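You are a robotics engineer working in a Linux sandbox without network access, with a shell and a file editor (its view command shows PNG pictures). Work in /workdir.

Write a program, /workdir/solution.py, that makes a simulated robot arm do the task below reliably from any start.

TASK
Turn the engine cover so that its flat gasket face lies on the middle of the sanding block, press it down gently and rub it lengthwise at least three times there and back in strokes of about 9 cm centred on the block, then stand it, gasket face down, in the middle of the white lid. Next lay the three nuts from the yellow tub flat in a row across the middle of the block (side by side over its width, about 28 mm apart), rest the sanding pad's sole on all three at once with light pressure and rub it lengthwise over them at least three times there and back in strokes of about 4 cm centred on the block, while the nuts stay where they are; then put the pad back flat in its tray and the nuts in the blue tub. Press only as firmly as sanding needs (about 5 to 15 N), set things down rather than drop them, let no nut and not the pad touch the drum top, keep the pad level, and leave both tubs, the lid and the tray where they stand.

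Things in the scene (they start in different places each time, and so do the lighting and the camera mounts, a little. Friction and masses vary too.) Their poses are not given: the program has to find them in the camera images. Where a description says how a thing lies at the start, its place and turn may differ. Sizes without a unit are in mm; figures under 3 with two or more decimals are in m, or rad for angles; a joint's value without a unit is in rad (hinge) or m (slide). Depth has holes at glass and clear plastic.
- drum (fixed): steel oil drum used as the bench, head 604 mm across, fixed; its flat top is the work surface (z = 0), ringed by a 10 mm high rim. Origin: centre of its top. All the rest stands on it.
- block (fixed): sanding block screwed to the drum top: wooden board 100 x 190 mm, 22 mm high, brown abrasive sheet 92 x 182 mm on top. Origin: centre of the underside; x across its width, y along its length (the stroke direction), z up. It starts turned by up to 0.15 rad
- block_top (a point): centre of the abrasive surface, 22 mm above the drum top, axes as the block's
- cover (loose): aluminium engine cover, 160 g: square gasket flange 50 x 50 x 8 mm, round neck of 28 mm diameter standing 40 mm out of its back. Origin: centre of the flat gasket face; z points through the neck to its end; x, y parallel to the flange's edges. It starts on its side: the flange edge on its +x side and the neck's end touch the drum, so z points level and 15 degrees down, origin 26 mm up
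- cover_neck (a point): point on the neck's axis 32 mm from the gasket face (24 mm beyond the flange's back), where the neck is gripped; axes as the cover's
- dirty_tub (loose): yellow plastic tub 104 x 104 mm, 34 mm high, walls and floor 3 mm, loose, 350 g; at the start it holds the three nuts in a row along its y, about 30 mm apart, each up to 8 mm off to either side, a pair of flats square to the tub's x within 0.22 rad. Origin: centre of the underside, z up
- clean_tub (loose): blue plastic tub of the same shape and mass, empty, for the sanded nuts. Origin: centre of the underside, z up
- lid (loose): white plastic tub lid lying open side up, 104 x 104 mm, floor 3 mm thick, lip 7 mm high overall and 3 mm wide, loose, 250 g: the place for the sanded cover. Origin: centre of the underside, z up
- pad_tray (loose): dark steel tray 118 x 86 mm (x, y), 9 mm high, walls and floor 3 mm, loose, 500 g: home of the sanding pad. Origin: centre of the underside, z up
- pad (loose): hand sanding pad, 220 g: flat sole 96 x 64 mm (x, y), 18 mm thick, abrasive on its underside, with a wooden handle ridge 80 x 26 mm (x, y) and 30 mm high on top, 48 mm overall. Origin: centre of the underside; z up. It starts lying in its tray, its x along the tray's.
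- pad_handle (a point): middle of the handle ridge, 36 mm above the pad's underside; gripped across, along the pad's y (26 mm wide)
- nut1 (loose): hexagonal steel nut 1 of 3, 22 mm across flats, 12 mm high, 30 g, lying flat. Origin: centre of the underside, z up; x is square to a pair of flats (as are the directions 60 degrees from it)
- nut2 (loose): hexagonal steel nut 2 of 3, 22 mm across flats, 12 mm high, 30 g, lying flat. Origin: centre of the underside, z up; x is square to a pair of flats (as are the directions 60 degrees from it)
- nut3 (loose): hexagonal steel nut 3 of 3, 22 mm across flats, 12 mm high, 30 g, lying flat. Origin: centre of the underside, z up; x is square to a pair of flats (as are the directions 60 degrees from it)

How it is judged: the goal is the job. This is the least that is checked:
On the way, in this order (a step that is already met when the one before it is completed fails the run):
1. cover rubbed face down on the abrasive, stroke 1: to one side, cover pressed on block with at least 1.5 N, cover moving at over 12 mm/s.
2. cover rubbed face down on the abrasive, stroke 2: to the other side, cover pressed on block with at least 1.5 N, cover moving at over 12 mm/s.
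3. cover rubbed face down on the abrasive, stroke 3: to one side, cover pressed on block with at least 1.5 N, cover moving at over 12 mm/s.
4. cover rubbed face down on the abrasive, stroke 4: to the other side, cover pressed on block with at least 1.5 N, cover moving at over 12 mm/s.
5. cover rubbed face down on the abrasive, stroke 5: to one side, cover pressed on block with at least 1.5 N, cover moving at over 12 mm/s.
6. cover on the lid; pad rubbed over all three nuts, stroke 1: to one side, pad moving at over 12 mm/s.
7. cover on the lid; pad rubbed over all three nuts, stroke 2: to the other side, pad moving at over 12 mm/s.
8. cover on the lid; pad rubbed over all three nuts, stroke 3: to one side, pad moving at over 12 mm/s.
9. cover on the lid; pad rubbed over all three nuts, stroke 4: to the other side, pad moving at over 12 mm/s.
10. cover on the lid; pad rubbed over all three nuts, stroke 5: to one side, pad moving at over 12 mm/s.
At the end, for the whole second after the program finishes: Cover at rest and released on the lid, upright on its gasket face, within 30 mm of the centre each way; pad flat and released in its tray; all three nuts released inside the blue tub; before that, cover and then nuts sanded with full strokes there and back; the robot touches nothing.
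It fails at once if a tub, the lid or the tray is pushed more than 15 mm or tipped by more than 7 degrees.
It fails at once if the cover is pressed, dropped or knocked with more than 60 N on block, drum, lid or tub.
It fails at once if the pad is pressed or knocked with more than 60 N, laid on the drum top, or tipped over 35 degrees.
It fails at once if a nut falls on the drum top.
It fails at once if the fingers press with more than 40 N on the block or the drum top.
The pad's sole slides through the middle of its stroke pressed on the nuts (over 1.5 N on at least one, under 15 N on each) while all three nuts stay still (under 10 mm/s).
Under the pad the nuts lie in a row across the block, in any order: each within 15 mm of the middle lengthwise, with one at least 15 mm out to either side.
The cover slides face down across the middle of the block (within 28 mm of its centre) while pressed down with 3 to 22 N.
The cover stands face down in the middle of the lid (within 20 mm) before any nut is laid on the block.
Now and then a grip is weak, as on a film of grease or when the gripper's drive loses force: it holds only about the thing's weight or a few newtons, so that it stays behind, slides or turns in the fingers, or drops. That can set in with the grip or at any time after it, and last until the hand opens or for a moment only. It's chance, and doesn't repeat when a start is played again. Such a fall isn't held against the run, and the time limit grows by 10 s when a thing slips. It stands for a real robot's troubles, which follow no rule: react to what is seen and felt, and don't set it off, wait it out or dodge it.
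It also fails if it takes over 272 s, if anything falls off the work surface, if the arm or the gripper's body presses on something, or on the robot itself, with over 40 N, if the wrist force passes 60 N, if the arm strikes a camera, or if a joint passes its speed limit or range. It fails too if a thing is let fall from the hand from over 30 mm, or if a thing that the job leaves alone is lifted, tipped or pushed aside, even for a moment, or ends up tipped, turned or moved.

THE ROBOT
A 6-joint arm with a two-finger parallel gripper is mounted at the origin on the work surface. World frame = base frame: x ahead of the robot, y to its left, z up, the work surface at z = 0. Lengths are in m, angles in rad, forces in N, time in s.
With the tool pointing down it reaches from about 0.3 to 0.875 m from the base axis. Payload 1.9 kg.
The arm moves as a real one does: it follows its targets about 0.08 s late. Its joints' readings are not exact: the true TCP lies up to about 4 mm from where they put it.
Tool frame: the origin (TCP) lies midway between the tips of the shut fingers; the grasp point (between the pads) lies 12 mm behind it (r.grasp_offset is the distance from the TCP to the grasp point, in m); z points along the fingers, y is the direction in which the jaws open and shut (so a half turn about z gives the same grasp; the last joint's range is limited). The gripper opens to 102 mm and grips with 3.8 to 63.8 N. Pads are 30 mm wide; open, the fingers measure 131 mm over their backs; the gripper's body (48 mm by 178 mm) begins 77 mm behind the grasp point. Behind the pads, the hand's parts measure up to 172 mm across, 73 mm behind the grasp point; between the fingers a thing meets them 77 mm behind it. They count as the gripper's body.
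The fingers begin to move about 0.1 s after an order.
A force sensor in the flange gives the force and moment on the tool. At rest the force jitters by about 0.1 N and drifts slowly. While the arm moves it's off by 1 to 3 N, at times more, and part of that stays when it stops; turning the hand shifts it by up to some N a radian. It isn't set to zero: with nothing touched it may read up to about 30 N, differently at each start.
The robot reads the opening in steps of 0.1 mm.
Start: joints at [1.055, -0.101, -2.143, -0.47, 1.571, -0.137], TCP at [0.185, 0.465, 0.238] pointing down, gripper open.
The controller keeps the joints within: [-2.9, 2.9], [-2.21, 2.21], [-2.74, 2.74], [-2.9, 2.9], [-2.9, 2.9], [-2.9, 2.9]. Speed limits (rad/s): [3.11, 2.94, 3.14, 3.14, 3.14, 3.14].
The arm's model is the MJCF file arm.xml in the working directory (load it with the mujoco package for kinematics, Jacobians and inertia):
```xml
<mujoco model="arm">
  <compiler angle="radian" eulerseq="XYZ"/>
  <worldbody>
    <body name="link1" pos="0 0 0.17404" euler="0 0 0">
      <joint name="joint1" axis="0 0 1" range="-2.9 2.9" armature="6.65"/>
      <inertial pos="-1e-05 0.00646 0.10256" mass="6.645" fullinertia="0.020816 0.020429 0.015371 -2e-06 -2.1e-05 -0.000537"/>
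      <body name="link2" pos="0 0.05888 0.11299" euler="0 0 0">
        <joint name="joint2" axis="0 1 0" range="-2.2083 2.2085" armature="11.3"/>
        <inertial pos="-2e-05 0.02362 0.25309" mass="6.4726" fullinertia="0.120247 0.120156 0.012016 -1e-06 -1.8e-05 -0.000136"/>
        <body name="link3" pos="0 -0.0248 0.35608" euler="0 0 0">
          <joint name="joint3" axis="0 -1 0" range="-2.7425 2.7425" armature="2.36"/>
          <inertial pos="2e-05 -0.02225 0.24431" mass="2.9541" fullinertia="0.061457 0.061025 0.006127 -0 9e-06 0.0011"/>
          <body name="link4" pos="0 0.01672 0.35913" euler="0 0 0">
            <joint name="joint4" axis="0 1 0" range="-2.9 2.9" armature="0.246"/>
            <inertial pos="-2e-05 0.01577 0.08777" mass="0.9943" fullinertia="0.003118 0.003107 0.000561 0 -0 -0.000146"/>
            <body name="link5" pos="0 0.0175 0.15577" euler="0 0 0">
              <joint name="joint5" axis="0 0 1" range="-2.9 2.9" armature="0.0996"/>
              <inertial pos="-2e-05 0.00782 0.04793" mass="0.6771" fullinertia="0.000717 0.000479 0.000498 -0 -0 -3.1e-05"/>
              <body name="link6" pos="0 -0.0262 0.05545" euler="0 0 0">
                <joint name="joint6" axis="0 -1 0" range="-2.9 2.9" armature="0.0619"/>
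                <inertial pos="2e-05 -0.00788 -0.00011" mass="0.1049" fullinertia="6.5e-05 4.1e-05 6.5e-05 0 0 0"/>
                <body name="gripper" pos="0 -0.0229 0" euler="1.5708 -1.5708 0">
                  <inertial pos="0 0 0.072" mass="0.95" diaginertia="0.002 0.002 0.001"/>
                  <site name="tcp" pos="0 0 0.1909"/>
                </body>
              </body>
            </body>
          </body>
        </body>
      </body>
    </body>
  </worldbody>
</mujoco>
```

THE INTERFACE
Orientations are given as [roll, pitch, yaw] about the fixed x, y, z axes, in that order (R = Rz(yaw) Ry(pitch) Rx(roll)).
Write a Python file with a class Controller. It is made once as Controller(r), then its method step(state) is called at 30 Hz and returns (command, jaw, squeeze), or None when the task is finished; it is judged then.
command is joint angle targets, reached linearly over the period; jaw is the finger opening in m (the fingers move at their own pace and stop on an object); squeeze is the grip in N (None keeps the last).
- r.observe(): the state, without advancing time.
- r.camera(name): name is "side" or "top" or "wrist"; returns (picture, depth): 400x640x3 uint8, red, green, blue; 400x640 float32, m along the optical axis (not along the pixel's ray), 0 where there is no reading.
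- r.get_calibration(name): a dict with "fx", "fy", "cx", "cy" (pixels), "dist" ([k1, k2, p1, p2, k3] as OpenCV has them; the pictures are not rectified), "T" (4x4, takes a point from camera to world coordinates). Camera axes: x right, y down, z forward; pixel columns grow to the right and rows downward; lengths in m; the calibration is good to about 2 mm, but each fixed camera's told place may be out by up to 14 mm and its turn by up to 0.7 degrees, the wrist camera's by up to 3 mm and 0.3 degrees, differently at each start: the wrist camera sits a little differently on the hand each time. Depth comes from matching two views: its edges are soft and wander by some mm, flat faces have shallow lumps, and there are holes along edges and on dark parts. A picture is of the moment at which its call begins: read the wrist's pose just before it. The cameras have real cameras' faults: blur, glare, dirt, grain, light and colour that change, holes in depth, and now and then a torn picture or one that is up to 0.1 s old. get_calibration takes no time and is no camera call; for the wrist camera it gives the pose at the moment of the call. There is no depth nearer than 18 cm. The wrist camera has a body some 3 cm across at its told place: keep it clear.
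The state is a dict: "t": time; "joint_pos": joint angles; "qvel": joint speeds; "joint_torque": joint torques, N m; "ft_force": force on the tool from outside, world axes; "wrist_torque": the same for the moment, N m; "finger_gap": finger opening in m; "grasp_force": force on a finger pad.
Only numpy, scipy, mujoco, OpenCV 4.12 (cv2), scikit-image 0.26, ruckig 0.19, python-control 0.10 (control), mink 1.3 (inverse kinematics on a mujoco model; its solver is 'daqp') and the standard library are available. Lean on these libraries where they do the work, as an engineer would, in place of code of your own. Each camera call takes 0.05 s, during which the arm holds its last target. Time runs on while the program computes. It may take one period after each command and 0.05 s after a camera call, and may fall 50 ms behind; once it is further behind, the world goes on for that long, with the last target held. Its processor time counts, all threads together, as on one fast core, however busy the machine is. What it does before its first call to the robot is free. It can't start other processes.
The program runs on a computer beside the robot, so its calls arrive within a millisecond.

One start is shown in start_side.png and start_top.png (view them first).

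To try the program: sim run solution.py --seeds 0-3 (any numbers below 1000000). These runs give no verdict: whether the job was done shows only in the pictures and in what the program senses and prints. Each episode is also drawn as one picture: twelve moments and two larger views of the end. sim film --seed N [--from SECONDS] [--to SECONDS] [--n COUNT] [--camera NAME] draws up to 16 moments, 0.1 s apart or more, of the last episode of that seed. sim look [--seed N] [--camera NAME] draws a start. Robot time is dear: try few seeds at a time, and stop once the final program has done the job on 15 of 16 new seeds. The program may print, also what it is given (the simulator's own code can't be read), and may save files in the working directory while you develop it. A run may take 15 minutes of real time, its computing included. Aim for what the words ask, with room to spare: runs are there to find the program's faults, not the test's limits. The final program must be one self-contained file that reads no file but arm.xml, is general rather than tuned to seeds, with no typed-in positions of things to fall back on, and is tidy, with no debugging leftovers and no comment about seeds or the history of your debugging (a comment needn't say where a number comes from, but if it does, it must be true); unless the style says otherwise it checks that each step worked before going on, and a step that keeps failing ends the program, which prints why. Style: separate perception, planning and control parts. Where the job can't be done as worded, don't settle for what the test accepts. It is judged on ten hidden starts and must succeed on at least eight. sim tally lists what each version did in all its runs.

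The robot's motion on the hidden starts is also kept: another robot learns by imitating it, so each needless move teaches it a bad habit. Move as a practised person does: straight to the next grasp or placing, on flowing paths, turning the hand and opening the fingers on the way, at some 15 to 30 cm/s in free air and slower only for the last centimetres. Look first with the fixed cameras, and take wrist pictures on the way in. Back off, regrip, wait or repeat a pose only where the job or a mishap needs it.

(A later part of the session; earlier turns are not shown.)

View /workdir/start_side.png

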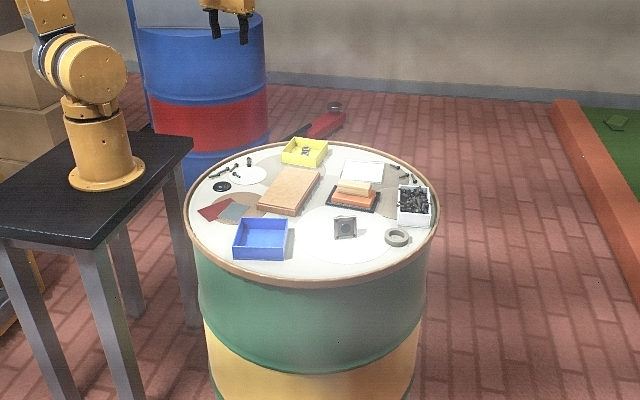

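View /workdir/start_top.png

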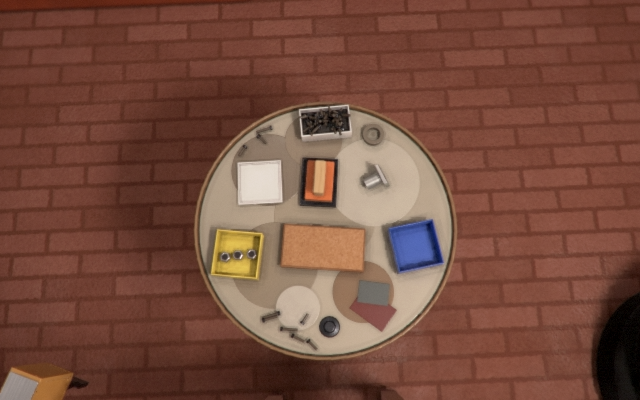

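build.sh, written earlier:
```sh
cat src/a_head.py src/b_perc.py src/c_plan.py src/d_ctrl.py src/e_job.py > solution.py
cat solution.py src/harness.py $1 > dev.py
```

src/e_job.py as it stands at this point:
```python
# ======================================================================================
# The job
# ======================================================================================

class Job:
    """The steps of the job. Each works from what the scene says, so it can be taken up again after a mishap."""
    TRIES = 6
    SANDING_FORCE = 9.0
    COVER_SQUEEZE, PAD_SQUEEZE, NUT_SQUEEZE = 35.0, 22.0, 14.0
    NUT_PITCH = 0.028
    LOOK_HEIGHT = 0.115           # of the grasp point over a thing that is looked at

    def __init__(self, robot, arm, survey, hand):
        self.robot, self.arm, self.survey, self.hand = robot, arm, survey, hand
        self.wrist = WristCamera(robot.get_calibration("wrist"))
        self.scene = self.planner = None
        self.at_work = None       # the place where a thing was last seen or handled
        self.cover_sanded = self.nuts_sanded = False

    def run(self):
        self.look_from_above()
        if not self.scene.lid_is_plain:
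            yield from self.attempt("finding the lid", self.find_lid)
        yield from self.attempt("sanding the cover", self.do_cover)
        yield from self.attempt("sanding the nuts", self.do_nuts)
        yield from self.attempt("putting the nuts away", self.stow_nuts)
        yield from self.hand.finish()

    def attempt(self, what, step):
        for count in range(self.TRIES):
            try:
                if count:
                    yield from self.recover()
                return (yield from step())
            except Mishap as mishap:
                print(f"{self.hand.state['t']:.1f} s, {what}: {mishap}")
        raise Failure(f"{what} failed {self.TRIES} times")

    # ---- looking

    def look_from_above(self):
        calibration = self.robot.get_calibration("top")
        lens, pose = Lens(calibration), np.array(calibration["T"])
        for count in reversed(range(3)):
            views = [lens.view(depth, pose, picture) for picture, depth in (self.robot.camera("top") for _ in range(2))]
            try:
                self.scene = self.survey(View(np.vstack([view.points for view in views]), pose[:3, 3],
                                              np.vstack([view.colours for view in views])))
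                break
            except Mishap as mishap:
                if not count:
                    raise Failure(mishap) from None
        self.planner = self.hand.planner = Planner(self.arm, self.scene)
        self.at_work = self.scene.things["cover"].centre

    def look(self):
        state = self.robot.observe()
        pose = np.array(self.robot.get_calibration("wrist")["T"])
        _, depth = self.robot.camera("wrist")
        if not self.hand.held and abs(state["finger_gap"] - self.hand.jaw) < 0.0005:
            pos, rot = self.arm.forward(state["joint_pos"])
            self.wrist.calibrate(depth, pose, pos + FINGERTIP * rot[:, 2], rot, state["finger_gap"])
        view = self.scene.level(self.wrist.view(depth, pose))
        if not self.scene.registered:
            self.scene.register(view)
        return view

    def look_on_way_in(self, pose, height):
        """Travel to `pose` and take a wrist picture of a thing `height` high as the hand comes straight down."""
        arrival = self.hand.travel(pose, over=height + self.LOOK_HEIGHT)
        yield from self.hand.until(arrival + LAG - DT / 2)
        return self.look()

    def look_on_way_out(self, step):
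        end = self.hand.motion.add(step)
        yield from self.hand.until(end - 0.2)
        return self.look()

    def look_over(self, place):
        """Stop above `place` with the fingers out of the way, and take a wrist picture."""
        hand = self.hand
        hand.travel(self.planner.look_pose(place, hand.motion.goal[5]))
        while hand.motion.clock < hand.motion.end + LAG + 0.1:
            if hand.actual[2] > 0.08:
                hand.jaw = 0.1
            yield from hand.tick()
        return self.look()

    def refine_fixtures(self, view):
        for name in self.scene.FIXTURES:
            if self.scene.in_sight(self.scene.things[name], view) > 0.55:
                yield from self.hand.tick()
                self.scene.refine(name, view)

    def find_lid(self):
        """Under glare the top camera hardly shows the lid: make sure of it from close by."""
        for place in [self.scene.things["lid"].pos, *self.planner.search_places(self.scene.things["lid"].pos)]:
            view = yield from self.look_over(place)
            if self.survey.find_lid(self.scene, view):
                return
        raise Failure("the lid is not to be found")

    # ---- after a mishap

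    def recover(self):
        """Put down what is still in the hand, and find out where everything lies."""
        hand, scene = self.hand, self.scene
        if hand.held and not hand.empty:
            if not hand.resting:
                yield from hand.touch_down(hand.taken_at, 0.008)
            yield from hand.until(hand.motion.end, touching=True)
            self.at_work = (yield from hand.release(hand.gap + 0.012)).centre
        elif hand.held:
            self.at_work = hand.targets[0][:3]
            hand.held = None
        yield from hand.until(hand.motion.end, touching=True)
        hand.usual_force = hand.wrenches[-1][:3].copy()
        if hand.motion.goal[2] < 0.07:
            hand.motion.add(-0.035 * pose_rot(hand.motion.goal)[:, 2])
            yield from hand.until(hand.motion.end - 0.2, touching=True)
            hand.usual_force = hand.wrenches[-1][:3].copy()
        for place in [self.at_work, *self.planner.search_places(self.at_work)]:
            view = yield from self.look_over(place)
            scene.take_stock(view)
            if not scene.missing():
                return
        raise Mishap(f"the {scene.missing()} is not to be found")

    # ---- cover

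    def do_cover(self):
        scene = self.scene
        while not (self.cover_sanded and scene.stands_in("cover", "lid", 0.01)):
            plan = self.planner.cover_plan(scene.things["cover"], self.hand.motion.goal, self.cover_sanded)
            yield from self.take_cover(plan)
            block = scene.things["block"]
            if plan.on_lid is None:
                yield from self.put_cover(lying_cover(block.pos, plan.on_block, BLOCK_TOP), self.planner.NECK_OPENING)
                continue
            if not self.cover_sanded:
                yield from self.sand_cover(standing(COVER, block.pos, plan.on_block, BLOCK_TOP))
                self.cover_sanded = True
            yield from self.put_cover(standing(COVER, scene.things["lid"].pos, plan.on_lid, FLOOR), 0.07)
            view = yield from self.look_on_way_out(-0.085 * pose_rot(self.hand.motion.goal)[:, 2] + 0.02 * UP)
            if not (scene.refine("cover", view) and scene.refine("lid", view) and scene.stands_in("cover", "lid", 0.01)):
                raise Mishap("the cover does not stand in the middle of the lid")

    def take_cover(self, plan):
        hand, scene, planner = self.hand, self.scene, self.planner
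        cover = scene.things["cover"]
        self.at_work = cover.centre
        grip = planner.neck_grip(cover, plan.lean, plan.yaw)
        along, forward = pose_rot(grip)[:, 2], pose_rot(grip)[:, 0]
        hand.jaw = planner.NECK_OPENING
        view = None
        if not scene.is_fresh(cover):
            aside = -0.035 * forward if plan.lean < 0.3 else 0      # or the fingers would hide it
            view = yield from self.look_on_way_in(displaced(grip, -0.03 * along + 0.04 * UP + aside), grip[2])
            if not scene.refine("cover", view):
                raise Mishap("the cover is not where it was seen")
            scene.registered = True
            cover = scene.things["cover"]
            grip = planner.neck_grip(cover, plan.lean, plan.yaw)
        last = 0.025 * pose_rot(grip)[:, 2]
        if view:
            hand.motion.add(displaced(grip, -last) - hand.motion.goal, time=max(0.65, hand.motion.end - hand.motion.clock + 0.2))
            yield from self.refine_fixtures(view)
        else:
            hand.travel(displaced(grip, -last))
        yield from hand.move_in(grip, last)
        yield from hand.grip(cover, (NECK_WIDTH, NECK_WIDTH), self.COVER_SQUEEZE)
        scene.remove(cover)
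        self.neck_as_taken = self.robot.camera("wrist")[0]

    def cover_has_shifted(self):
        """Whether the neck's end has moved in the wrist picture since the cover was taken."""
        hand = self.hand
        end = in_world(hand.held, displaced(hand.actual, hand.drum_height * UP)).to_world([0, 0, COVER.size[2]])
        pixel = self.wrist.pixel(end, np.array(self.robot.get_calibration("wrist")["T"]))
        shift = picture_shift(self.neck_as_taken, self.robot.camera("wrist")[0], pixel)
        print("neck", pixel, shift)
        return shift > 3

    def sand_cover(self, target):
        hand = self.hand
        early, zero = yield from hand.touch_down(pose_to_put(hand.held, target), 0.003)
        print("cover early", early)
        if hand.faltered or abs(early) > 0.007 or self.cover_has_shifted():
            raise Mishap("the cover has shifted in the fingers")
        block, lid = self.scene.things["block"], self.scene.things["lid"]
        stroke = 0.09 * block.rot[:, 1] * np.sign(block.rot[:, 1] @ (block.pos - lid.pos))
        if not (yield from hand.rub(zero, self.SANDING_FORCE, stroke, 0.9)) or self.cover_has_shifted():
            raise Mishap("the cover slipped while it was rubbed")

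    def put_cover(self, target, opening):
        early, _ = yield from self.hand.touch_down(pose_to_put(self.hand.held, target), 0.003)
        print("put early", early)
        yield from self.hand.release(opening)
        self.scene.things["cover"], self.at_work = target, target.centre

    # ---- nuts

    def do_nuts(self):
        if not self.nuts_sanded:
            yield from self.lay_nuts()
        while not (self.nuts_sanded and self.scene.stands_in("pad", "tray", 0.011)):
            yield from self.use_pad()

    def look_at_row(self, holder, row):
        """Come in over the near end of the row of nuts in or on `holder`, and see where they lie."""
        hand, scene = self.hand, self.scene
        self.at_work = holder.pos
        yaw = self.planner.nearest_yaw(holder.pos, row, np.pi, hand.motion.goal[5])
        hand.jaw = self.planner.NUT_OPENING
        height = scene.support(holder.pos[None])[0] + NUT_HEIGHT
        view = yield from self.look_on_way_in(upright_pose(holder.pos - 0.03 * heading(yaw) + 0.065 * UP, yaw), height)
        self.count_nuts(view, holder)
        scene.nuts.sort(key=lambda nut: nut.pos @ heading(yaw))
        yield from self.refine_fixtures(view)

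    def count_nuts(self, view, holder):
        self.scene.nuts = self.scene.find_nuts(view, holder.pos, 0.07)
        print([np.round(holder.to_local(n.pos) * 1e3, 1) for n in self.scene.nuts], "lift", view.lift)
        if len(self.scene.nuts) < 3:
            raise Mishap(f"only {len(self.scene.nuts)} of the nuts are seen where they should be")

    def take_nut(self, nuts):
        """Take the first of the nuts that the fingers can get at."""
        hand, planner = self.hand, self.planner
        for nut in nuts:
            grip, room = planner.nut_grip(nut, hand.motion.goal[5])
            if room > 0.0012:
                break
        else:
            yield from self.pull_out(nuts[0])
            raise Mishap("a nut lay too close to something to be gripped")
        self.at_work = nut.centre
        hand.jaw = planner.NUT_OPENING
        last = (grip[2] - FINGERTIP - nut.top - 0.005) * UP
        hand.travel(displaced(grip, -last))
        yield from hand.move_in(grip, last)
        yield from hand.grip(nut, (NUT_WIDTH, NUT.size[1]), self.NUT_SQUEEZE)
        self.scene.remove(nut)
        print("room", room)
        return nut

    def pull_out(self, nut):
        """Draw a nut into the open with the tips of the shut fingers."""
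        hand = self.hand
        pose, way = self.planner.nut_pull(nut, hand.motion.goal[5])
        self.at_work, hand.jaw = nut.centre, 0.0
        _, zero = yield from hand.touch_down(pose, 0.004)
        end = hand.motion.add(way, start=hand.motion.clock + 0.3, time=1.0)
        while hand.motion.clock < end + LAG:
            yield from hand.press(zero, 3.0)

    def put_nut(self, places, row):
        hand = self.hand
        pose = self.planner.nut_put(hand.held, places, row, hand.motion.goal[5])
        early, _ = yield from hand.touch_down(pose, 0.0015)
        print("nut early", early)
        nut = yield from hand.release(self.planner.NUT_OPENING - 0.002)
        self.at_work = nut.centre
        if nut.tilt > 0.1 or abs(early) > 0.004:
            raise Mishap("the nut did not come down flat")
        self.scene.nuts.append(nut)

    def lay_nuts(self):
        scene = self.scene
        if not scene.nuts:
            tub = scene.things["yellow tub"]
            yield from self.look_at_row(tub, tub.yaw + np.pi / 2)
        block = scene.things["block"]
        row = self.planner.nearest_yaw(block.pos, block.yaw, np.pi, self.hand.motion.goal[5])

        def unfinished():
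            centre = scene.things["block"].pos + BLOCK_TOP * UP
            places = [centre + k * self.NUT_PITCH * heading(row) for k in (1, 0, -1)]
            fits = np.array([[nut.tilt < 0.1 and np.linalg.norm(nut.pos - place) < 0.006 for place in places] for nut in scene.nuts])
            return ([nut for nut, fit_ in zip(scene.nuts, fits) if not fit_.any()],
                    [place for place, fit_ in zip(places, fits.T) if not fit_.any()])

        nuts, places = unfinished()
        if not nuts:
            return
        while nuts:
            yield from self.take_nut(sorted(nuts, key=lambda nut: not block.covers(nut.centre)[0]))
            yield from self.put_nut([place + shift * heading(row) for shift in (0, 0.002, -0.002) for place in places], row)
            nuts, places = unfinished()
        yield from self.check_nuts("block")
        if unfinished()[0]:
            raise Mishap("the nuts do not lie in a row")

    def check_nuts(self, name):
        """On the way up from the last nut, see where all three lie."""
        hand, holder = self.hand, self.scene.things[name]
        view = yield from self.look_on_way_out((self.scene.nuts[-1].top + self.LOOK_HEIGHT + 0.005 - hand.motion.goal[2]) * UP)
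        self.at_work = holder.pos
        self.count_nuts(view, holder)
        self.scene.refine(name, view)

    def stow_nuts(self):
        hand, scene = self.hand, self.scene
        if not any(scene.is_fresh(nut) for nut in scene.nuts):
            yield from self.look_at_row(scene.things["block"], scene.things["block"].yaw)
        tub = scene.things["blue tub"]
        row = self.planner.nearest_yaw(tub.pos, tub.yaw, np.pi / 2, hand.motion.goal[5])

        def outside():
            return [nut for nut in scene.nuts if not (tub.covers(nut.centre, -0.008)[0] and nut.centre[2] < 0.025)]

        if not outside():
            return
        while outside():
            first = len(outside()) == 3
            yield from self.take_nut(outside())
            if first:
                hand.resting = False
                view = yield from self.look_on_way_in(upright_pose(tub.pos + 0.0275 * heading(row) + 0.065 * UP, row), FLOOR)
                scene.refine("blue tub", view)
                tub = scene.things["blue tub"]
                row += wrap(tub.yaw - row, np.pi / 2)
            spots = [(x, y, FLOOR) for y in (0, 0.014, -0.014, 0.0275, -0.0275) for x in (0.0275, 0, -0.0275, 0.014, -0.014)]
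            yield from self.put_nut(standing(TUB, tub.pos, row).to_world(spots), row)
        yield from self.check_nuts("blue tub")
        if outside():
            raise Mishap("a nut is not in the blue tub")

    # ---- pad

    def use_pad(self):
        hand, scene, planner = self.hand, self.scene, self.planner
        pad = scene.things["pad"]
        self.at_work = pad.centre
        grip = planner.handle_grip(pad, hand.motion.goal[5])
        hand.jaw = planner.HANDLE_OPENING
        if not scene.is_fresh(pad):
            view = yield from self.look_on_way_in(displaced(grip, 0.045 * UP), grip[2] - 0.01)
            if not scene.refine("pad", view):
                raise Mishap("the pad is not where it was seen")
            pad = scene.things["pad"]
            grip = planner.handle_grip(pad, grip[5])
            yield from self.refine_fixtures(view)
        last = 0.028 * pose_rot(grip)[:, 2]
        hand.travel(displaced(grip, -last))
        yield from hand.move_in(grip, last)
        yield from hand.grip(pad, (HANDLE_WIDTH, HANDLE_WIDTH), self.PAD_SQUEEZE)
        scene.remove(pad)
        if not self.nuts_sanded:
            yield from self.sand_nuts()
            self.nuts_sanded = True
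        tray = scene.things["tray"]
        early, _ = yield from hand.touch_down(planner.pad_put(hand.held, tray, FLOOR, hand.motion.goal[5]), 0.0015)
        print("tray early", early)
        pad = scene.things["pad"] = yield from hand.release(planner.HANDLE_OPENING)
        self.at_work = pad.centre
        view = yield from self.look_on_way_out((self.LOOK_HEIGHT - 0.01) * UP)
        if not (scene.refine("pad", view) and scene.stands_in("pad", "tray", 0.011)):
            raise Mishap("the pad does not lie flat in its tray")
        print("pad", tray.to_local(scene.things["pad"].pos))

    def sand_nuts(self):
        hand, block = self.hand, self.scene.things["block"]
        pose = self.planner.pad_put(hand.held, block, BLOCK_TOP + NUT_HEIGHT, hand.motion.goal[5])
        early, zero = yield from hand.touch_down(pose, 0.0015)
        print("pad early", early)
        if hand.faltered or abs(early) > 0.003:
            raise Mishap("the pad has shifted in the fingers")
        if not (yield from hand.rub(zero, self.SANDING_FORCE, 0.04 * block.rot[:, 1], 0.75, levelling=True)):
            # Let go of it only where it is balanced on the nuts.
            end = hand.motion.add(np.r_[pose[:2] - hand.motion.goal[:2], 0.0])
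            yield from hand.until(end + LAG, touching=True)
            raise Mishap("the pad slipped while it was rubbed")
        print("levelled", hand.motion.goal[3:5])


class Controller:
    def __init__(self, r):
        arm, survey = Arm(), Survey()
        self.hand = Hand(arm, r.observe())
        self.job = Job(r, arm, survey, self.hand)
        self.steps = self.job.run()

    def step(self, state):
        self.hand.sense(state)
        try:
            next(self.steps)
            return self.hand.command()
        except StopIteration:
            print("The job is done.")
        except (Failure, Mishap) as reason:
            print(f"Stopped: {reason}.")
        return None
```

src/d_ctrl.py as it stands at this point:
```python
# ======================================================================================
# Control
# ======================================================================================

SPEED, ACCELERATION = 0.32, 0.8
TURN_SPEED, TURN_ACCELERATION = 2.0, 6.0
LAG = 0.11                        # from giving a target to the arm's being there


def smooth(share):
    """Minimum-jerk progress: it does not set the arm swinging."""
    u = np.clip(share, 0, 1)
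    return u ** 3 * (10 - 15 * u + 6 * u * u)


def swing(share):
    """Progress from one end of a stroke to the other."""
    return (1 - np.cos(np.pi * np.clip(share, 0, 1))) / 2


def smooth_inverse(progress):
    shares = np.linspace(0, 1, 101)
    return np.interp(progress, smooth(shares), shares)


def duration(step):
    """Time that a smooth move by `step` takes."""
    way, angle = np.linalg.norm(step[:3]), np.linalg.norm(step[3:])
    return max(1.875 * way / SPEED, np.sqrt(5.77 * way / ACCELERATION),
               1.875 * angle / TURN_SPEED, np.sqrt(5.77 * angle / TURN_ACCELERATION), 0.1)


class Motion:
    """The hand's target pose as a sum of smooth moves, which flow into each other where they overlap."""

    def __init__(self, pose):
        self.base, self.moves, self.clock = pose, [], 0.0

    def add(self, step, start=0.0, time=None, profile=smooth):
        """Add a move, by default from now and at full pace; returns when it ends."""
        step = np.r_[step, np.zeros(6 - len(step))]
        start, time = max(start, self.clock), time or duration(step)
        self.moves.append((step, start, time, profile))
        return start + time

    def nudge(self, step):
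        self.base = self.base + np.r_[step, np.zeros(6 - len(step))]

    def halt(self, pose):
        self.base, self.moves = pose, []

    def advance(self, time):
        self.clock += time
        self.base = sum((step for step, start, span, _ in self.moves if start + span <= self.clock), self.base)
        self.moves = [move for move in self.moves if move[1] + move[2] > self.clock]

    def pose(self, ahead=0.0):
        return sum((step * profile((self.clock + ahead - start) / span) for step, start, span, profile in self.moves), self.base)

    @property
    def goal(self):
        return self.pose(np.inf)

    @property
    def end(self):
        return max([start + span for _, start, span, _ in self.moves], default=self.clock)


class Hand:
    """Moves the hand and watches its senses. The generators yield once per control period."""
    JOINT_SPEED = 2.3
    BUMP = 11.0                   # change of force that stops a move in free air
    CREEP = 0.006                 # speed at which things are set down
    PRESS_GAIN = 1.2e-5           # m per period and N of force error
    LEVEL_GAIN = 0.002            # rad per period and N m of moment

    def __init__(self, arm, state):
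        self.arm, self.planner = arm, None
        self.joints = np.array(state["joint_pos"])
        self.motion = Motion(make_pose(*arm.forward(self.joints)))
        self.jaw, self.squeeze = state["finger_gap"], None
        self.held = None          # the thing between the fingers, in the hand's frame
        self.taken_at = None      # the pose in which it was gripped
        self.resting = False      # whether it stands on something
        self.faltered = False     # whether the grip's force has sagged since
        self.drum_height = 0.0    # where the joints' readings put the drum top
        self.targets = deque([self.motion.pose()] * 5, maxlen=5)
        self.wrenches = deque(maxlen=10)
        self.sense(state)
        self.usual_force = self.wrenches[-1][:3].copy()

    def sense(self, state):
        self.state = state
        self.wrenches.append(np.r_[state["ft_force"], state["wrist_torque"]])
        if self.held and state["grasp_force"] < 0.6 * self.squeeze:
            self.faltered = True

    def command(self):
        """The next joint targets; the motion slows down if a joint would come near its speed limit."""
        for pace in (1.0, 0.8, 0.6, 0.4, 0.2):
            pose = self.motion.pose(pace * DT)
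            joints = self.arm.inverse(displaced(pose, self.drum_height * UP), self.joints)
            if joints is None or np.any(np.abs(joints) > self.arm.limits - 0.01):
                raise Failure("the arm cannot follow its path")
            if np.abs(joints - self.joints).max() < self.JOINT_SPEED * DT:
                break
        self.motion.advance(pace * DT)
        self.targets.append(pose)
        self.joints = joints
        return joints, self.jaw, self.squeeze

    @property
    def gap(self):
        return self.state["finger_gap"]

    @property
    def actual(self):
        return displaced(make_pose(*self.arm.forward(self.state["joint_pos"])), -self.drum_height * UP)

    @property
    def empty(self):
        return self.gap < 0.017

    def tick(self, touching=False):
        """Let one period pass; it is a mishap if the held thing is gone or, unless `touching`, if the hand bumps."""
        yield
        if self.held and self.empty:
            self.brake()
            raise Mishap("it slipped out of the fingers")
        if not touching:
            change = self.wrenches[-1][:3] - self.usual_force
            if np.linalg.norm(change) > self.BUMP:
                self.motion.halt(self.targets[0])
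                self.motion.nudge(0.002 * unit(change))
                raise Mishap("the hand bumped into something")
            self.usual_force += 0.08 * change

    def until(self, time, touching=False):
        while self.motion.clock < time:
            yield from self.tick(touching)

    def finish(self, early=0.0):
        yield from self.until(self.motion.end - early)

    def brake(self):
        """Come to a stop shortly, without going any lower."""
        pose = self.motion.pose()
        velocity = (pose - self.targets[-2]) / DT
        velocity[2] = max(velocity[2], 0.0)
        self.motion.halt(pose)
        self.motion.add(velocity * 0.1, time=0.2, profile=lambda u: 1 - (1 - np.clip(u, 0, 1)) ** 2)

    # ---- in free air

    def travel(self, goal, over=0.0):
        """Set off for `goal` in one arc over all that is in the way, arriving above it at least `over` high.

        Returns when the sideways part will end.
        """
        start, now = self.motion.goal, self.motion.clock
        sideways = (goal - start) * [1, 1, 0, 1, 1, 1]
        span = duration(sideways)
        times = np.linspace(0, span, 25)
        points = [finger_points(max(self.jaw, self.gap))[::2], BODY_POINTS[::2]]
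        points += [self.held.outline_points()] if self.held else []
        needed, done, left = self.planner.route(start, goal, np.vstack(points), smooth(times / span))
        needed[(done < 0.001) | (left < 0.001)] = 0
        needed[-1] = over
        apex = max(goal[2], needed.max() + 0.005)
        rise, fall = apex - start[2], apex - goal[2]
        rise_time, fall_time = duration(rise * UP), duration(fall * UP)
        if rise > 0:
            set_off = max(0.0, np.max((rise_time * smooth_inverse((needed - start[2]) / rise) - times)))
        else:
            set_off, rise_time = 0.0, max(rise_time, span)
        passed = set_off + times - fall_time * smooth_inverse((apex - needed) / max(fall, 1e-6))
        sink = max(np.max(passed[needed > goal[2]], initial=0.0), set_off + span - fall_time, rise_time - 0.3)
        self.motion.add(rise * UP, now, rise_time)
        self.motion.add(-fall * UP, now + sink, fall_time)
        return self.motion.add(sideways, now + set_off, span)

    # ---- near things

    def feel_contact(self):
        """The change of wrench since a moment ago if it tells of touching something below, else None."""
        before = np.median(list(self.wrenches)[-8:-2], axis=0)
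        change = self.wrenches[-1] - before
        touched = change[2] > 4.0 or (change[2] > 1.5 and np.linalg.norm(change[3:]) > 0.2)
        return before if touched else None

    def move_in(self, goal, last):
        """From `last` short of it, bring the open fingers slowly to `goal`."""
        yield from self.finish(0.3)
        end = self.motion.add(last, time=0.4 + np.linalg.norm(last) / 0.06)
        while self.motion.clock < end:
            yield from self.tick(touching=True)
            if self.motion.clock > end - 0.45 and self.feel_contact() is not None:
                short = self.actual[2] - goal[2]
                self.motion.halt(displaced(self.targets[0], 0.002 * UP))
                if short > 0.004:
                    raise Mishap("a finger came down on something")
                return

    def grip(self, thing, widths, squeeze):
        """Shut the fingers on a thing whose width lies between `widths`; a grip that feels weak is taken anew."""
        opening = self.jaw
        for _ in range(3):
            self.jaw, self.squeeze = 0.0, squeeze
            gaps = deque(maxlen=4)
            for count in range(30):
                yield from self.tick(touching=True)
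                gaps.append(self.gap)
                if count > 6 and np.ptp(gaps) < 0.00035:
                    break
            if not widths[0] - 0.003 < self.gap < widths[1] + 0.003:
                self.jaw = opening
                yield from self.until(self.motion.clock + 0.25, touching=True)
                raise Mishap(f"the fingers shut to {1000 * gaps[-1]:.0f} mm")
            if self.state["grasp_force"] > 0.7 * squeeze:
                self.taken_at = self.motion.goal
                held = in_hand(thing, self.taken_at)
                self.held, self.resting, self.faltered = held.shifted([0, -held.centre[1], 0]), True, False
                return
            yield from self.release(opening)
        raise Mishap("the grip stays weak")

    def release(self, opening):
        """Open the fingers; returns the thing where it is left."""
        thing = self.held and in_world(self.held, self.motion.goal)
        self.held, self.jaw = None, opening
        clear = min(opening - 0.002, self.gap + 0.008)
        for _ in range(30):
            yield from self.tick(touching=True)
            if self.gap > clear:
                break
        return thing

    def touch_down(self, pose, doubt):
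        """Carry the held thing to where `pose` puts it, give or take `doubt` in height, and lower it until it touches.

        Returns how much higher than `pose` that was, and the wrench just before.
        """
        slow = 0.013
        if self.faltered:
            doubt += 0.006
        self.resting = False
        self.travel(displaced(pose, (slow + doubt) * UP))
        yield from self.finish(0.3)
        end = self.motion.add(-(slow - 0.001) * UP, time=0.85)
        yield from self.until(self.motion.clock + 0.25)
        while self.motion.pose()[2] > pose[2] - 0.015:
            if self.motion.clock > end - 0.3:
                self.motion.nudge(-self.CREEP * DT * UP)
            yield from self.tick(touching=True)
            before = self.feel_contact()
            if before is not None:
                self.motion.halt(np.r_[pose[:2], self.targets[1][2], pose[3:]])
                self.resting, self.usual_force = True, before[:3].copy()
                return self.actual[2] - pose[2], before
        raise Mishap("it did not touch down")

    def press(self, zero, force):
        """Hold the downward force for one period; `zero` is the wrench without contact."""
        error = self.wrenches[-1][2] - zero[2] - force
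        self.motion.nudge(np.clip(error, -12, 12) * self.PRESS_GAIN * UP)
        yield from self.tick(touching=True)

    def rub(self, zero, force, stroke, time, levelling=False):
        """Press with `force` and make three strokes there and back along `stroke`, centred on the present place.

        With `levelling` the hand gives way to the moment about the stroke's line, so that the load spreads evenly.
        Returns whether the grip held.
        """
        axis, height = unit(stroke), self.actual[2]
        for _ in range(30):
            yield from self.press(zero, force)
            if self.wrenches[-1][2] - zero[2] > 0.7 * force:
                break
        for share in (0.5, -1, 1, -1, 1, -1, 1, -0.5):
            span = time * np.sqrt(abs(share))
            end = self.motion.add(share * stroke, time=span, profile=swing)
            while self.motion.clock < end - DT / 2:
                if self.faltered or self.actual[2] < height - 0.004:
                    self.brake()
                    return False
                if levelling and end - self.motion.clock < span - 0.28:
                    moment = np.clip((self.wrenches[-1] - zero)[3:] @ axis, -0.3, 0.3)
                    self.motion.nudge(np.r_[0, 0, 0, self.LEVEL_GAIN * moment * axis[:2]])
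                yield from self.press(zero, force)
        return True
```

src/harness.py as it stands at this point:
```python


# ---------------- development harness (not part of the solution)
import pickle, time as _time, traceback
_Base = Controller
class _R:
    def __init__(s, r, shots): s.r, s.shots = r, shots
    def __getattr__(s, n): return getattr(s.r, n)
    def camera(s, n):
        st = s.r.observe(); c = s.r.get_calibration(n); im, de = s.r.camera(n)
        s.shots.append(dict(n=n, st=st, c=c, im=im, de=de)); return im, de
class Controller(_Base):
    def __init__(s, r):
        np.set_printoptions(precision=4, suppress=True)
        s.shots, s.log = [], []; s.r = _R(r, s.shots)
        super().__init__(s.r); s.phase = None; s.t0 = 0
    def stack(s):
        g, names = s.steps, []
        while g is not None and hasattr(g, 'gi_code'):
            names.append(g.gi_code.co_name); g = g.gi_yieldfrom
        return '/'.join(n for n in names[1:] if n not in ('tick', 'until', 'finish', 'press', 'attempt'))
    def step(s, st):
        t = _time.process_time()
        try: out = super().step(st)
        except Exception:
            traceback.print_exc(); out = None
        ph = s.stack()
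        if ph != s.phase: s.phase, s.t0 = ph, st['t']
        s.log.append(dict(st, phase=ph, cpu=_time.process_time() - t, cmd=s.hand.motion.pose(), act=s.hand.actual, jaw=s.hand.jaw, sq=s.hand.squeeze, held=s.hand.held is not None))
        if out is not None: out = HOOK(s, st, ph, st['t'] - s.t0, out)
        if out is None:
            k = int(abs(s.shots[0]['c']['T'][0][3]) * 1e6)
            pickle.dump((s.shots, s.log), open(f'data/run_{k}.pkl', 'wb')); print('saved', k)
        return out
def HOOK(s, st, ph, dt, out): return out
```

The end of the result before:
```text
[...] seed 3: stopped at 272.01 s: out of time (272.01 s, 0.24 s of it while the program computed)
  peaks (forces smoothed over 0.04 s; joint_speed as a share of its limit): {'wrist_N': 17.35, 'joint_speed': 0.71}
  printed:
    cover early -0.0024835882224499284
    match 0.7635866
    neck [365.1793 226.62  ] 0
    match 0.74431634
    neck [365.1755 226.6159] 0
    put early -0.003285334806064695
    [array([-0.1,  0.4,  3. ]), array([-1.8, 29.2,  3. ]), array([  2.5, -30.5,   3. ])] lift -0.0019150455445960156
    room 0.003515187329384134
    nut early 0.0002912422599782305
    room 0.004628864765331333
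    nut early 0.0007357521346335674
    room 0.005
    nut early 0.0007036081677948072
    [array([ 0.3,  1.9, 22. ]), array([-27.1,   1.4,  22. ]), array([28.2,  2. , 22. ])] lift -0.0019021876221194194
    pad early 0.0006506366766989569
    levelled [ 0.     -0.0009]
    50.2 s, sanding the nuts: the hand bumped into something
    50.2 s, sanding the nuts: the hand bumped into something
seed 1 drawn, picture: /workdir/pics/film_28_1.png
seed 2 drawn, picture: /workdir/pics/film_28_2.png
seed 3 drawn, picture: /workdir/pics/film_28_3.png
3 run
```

```bash
cd /workdir; python - <<'E'
s=open('src/e_job.py').read()
s=s.replace('''        while hand.motion.clock < hand.motion.end + LAG + 0.1:
''','''        settled = hand.motion.end + LAG + 0.1
        while hand.motion.clock < settled:
''')
s=s.replace('''        hand.usual_force = hand.wrenches[-1][:3].copy()
        if hand''','''        if hand''').replace('''            hand.usual_force = hand.wrenches[-1][:3].copy()
''','')
open('src/e_job.py','w').write(s)
s=open('src/d_ctrl.py').read()
s=s.replace('''        if not touching:
            change = self.wrenches[-1][:3] - self.usual_force
            if np.linalg.norm(change) > self.BUMP:
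                self.motion.halt(self.targets[0])
                self.motion.nudge(0.002 * unit(change))
                raise Mishap("the hand bumped into something")
            self.usual_force += 0.08 * change
''','''        if touching:
            self.clear_at = self.motion.clock + 0.4
        change = self.wrenches[-1][:3] - self.usual_force
        if self.motion.clock > self.clear_at and np.linalg.norm(change) > self.BUMP:
            self.motion.halt(displaced(self.targets[0], 0.002 * unit(change)))
            raise Mishap("the hand bumped into something")
        self.usual_force += (0.08 if self.motion.clock > self.clear_at else 0.5) * change
''').replace("        self.drum_height = 0.0 ","        self.clear_at = 0.0       # when the hand will have left what it last touched\n        self.drum_height = 0.0 ").replace("self.resting, self.usual_force = True, before[:3].copy()","self.resting = True")
open('src/d_ctrl.py','w').write(s)
s=open('src/harness.py').read()
s=s.replace("        if out is not None: out = HOOK","        if st['t'] - s.t0 > 15: print('WATCHDOG', ph); out = None\n        if out is not None: out = HOOK")
open('src/harness.py','w').write(s)
E
sh build.sh h_touch.py; sim run dev.py --seeds 2-3; sim film --seed 2 --from 6.5 --to 8 --n 8 --camera side
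```

```text
seed 2: ran (10.01 s, 0.26 s of it while the program computed)
  peaks (forces smoothed over 0.04 s; joint_speed as a share of its limit): {'wrist_N': 3.38, 'joint_speed': 0.63}
  printed:
    Traceback (most recent call last):
      File "/workdir/dev.py", line 1777, in step
        try: out = super().step(st)
                   ~~~~~~~~~~~~^^^^
      File "/workdir/dev.py", line 1747, in step
        next(self.steps)
        ~~~~^^^^^^^^^^^^
      File "/workdir/dev.py", line 1792, in run2
        yield from _run(self)
      File "/workdir/dev.py", line 1385, in run
        yield from self.attempt("sanding the cover", self.do_cover)
      File "/workdir/dev.py", line 1394, in attempt
        yield from self.recover()
      File "/workdir/dev.py", line 1484, in recover
        scene.take_stock(view)
        ~~~~~~~~~~~~~~~~^^^^^^
      File "/workdir/dev.py", line 674, in take_stock
        found = next(filter(None, (self.identify(shape, heap, view) for heap in self.heaps(view))), None)
      File "/workdir/dev.py", line 674, in <genexpr>
        found = next(filter(None, (self.identify(shape, heap, view) for heap in self.heaps(view))), None)
                                   ~~~~~~~~~~~~~^^^^^^^^^^^^^^^^^^^
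      File "/workdir/dev.py", line 628, in identify
        extent = np.max(cv2.minAreaRect(np.float32(points[:, :2]))[1])
                        ~~~~~~~~~~~~~~~^^^^^^^^^^^^^^^^^^^^^^^^^^^
    cv2.error: OpenCV(4.12.0) /io/opencv/modules/imgproc/src/convhull.cpp:143: error: (-215:Assertion failed) total >= 0 && (depth == CV_32F || depth == CV_32S) in function 'convexHull'
    
    7.4 s, sanding the cover: it slipped out of the fingers
    saved 326325
seed 3: ran (74.73 s, 0.25 s of it while the program computed)
  peaks (forces smoothed over 0.04 s; joint_speed as a share of its limit): {'wrist_N': 23.3, 'joint_speed': 0.71}
  printed:
    cover early -0.0024655003604744305
    match 0.7650425
    neck [365.1792 226.62  ] 0
    match 0.7510827
    neck [365.1755 226.6159] 0
    put early -0.003271038492162301
    [array([  2.5, -29.8,   3. ]), array([-0.2,  0.6,  3. ]), array([-1.7, 29.2,  3. ])] lift -0.0018871093423382126
    room 0.0035297893878193792
    nut early 0.00030025222481191993
    room 0.005
    nut early 0.0006568450190298017
    room 0.005
    nut early 0.0007091782661133375
    [array([-27. ,   1.3,  22. ]), array([ 0.3,  2. , 22. ]), array([27.1,  2.1, 22. ])] lift -0.0019043065659119962
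    pad early 0.0005935967654380203
    levelled [ 0.     -0.0008]
    tray early -1.634065377587035e-05
    pad [0.0005 0.0027 0.0027]
    [array([-0.3,  0.3, 22. ]), array([-27.4,   0.2,  22. ]), array([26.7,  0.2, 22. ])] lift -0.001956700141930402
    room 0.005
    nut early -0.00029941318818616294
    room 0.005
    nut early -0.00023091112844131692
    room 0.005
    nut early -2.0277546519762574e-05
    [array([1.5, 3.7, 3. ]), array([27.5,  3.5,  3. ]), array([-25.7,   3.4,   3. ])] lift -0.0024217914221200724
    fingertip contact -0.0014422647374557618
    lift at rest -0.0020321161831369184 [[-0.4206 -1.2918 -4.3284 -2.8873 -2.6465 -2.5361 -1.8385]
     [-0.2572 -0.1742 -0.1696 -0.2    -0.2023 -0.1726 -0.1729]]
    The job is done.
    saved 338424
seed 2 drawn, picture: /workdir/pics/film_30_2.png
seed 3 drawn, picture: /workdir/pics/film_30_3.png
2 run
picture: /workdir/pics/part_3_2.png
```

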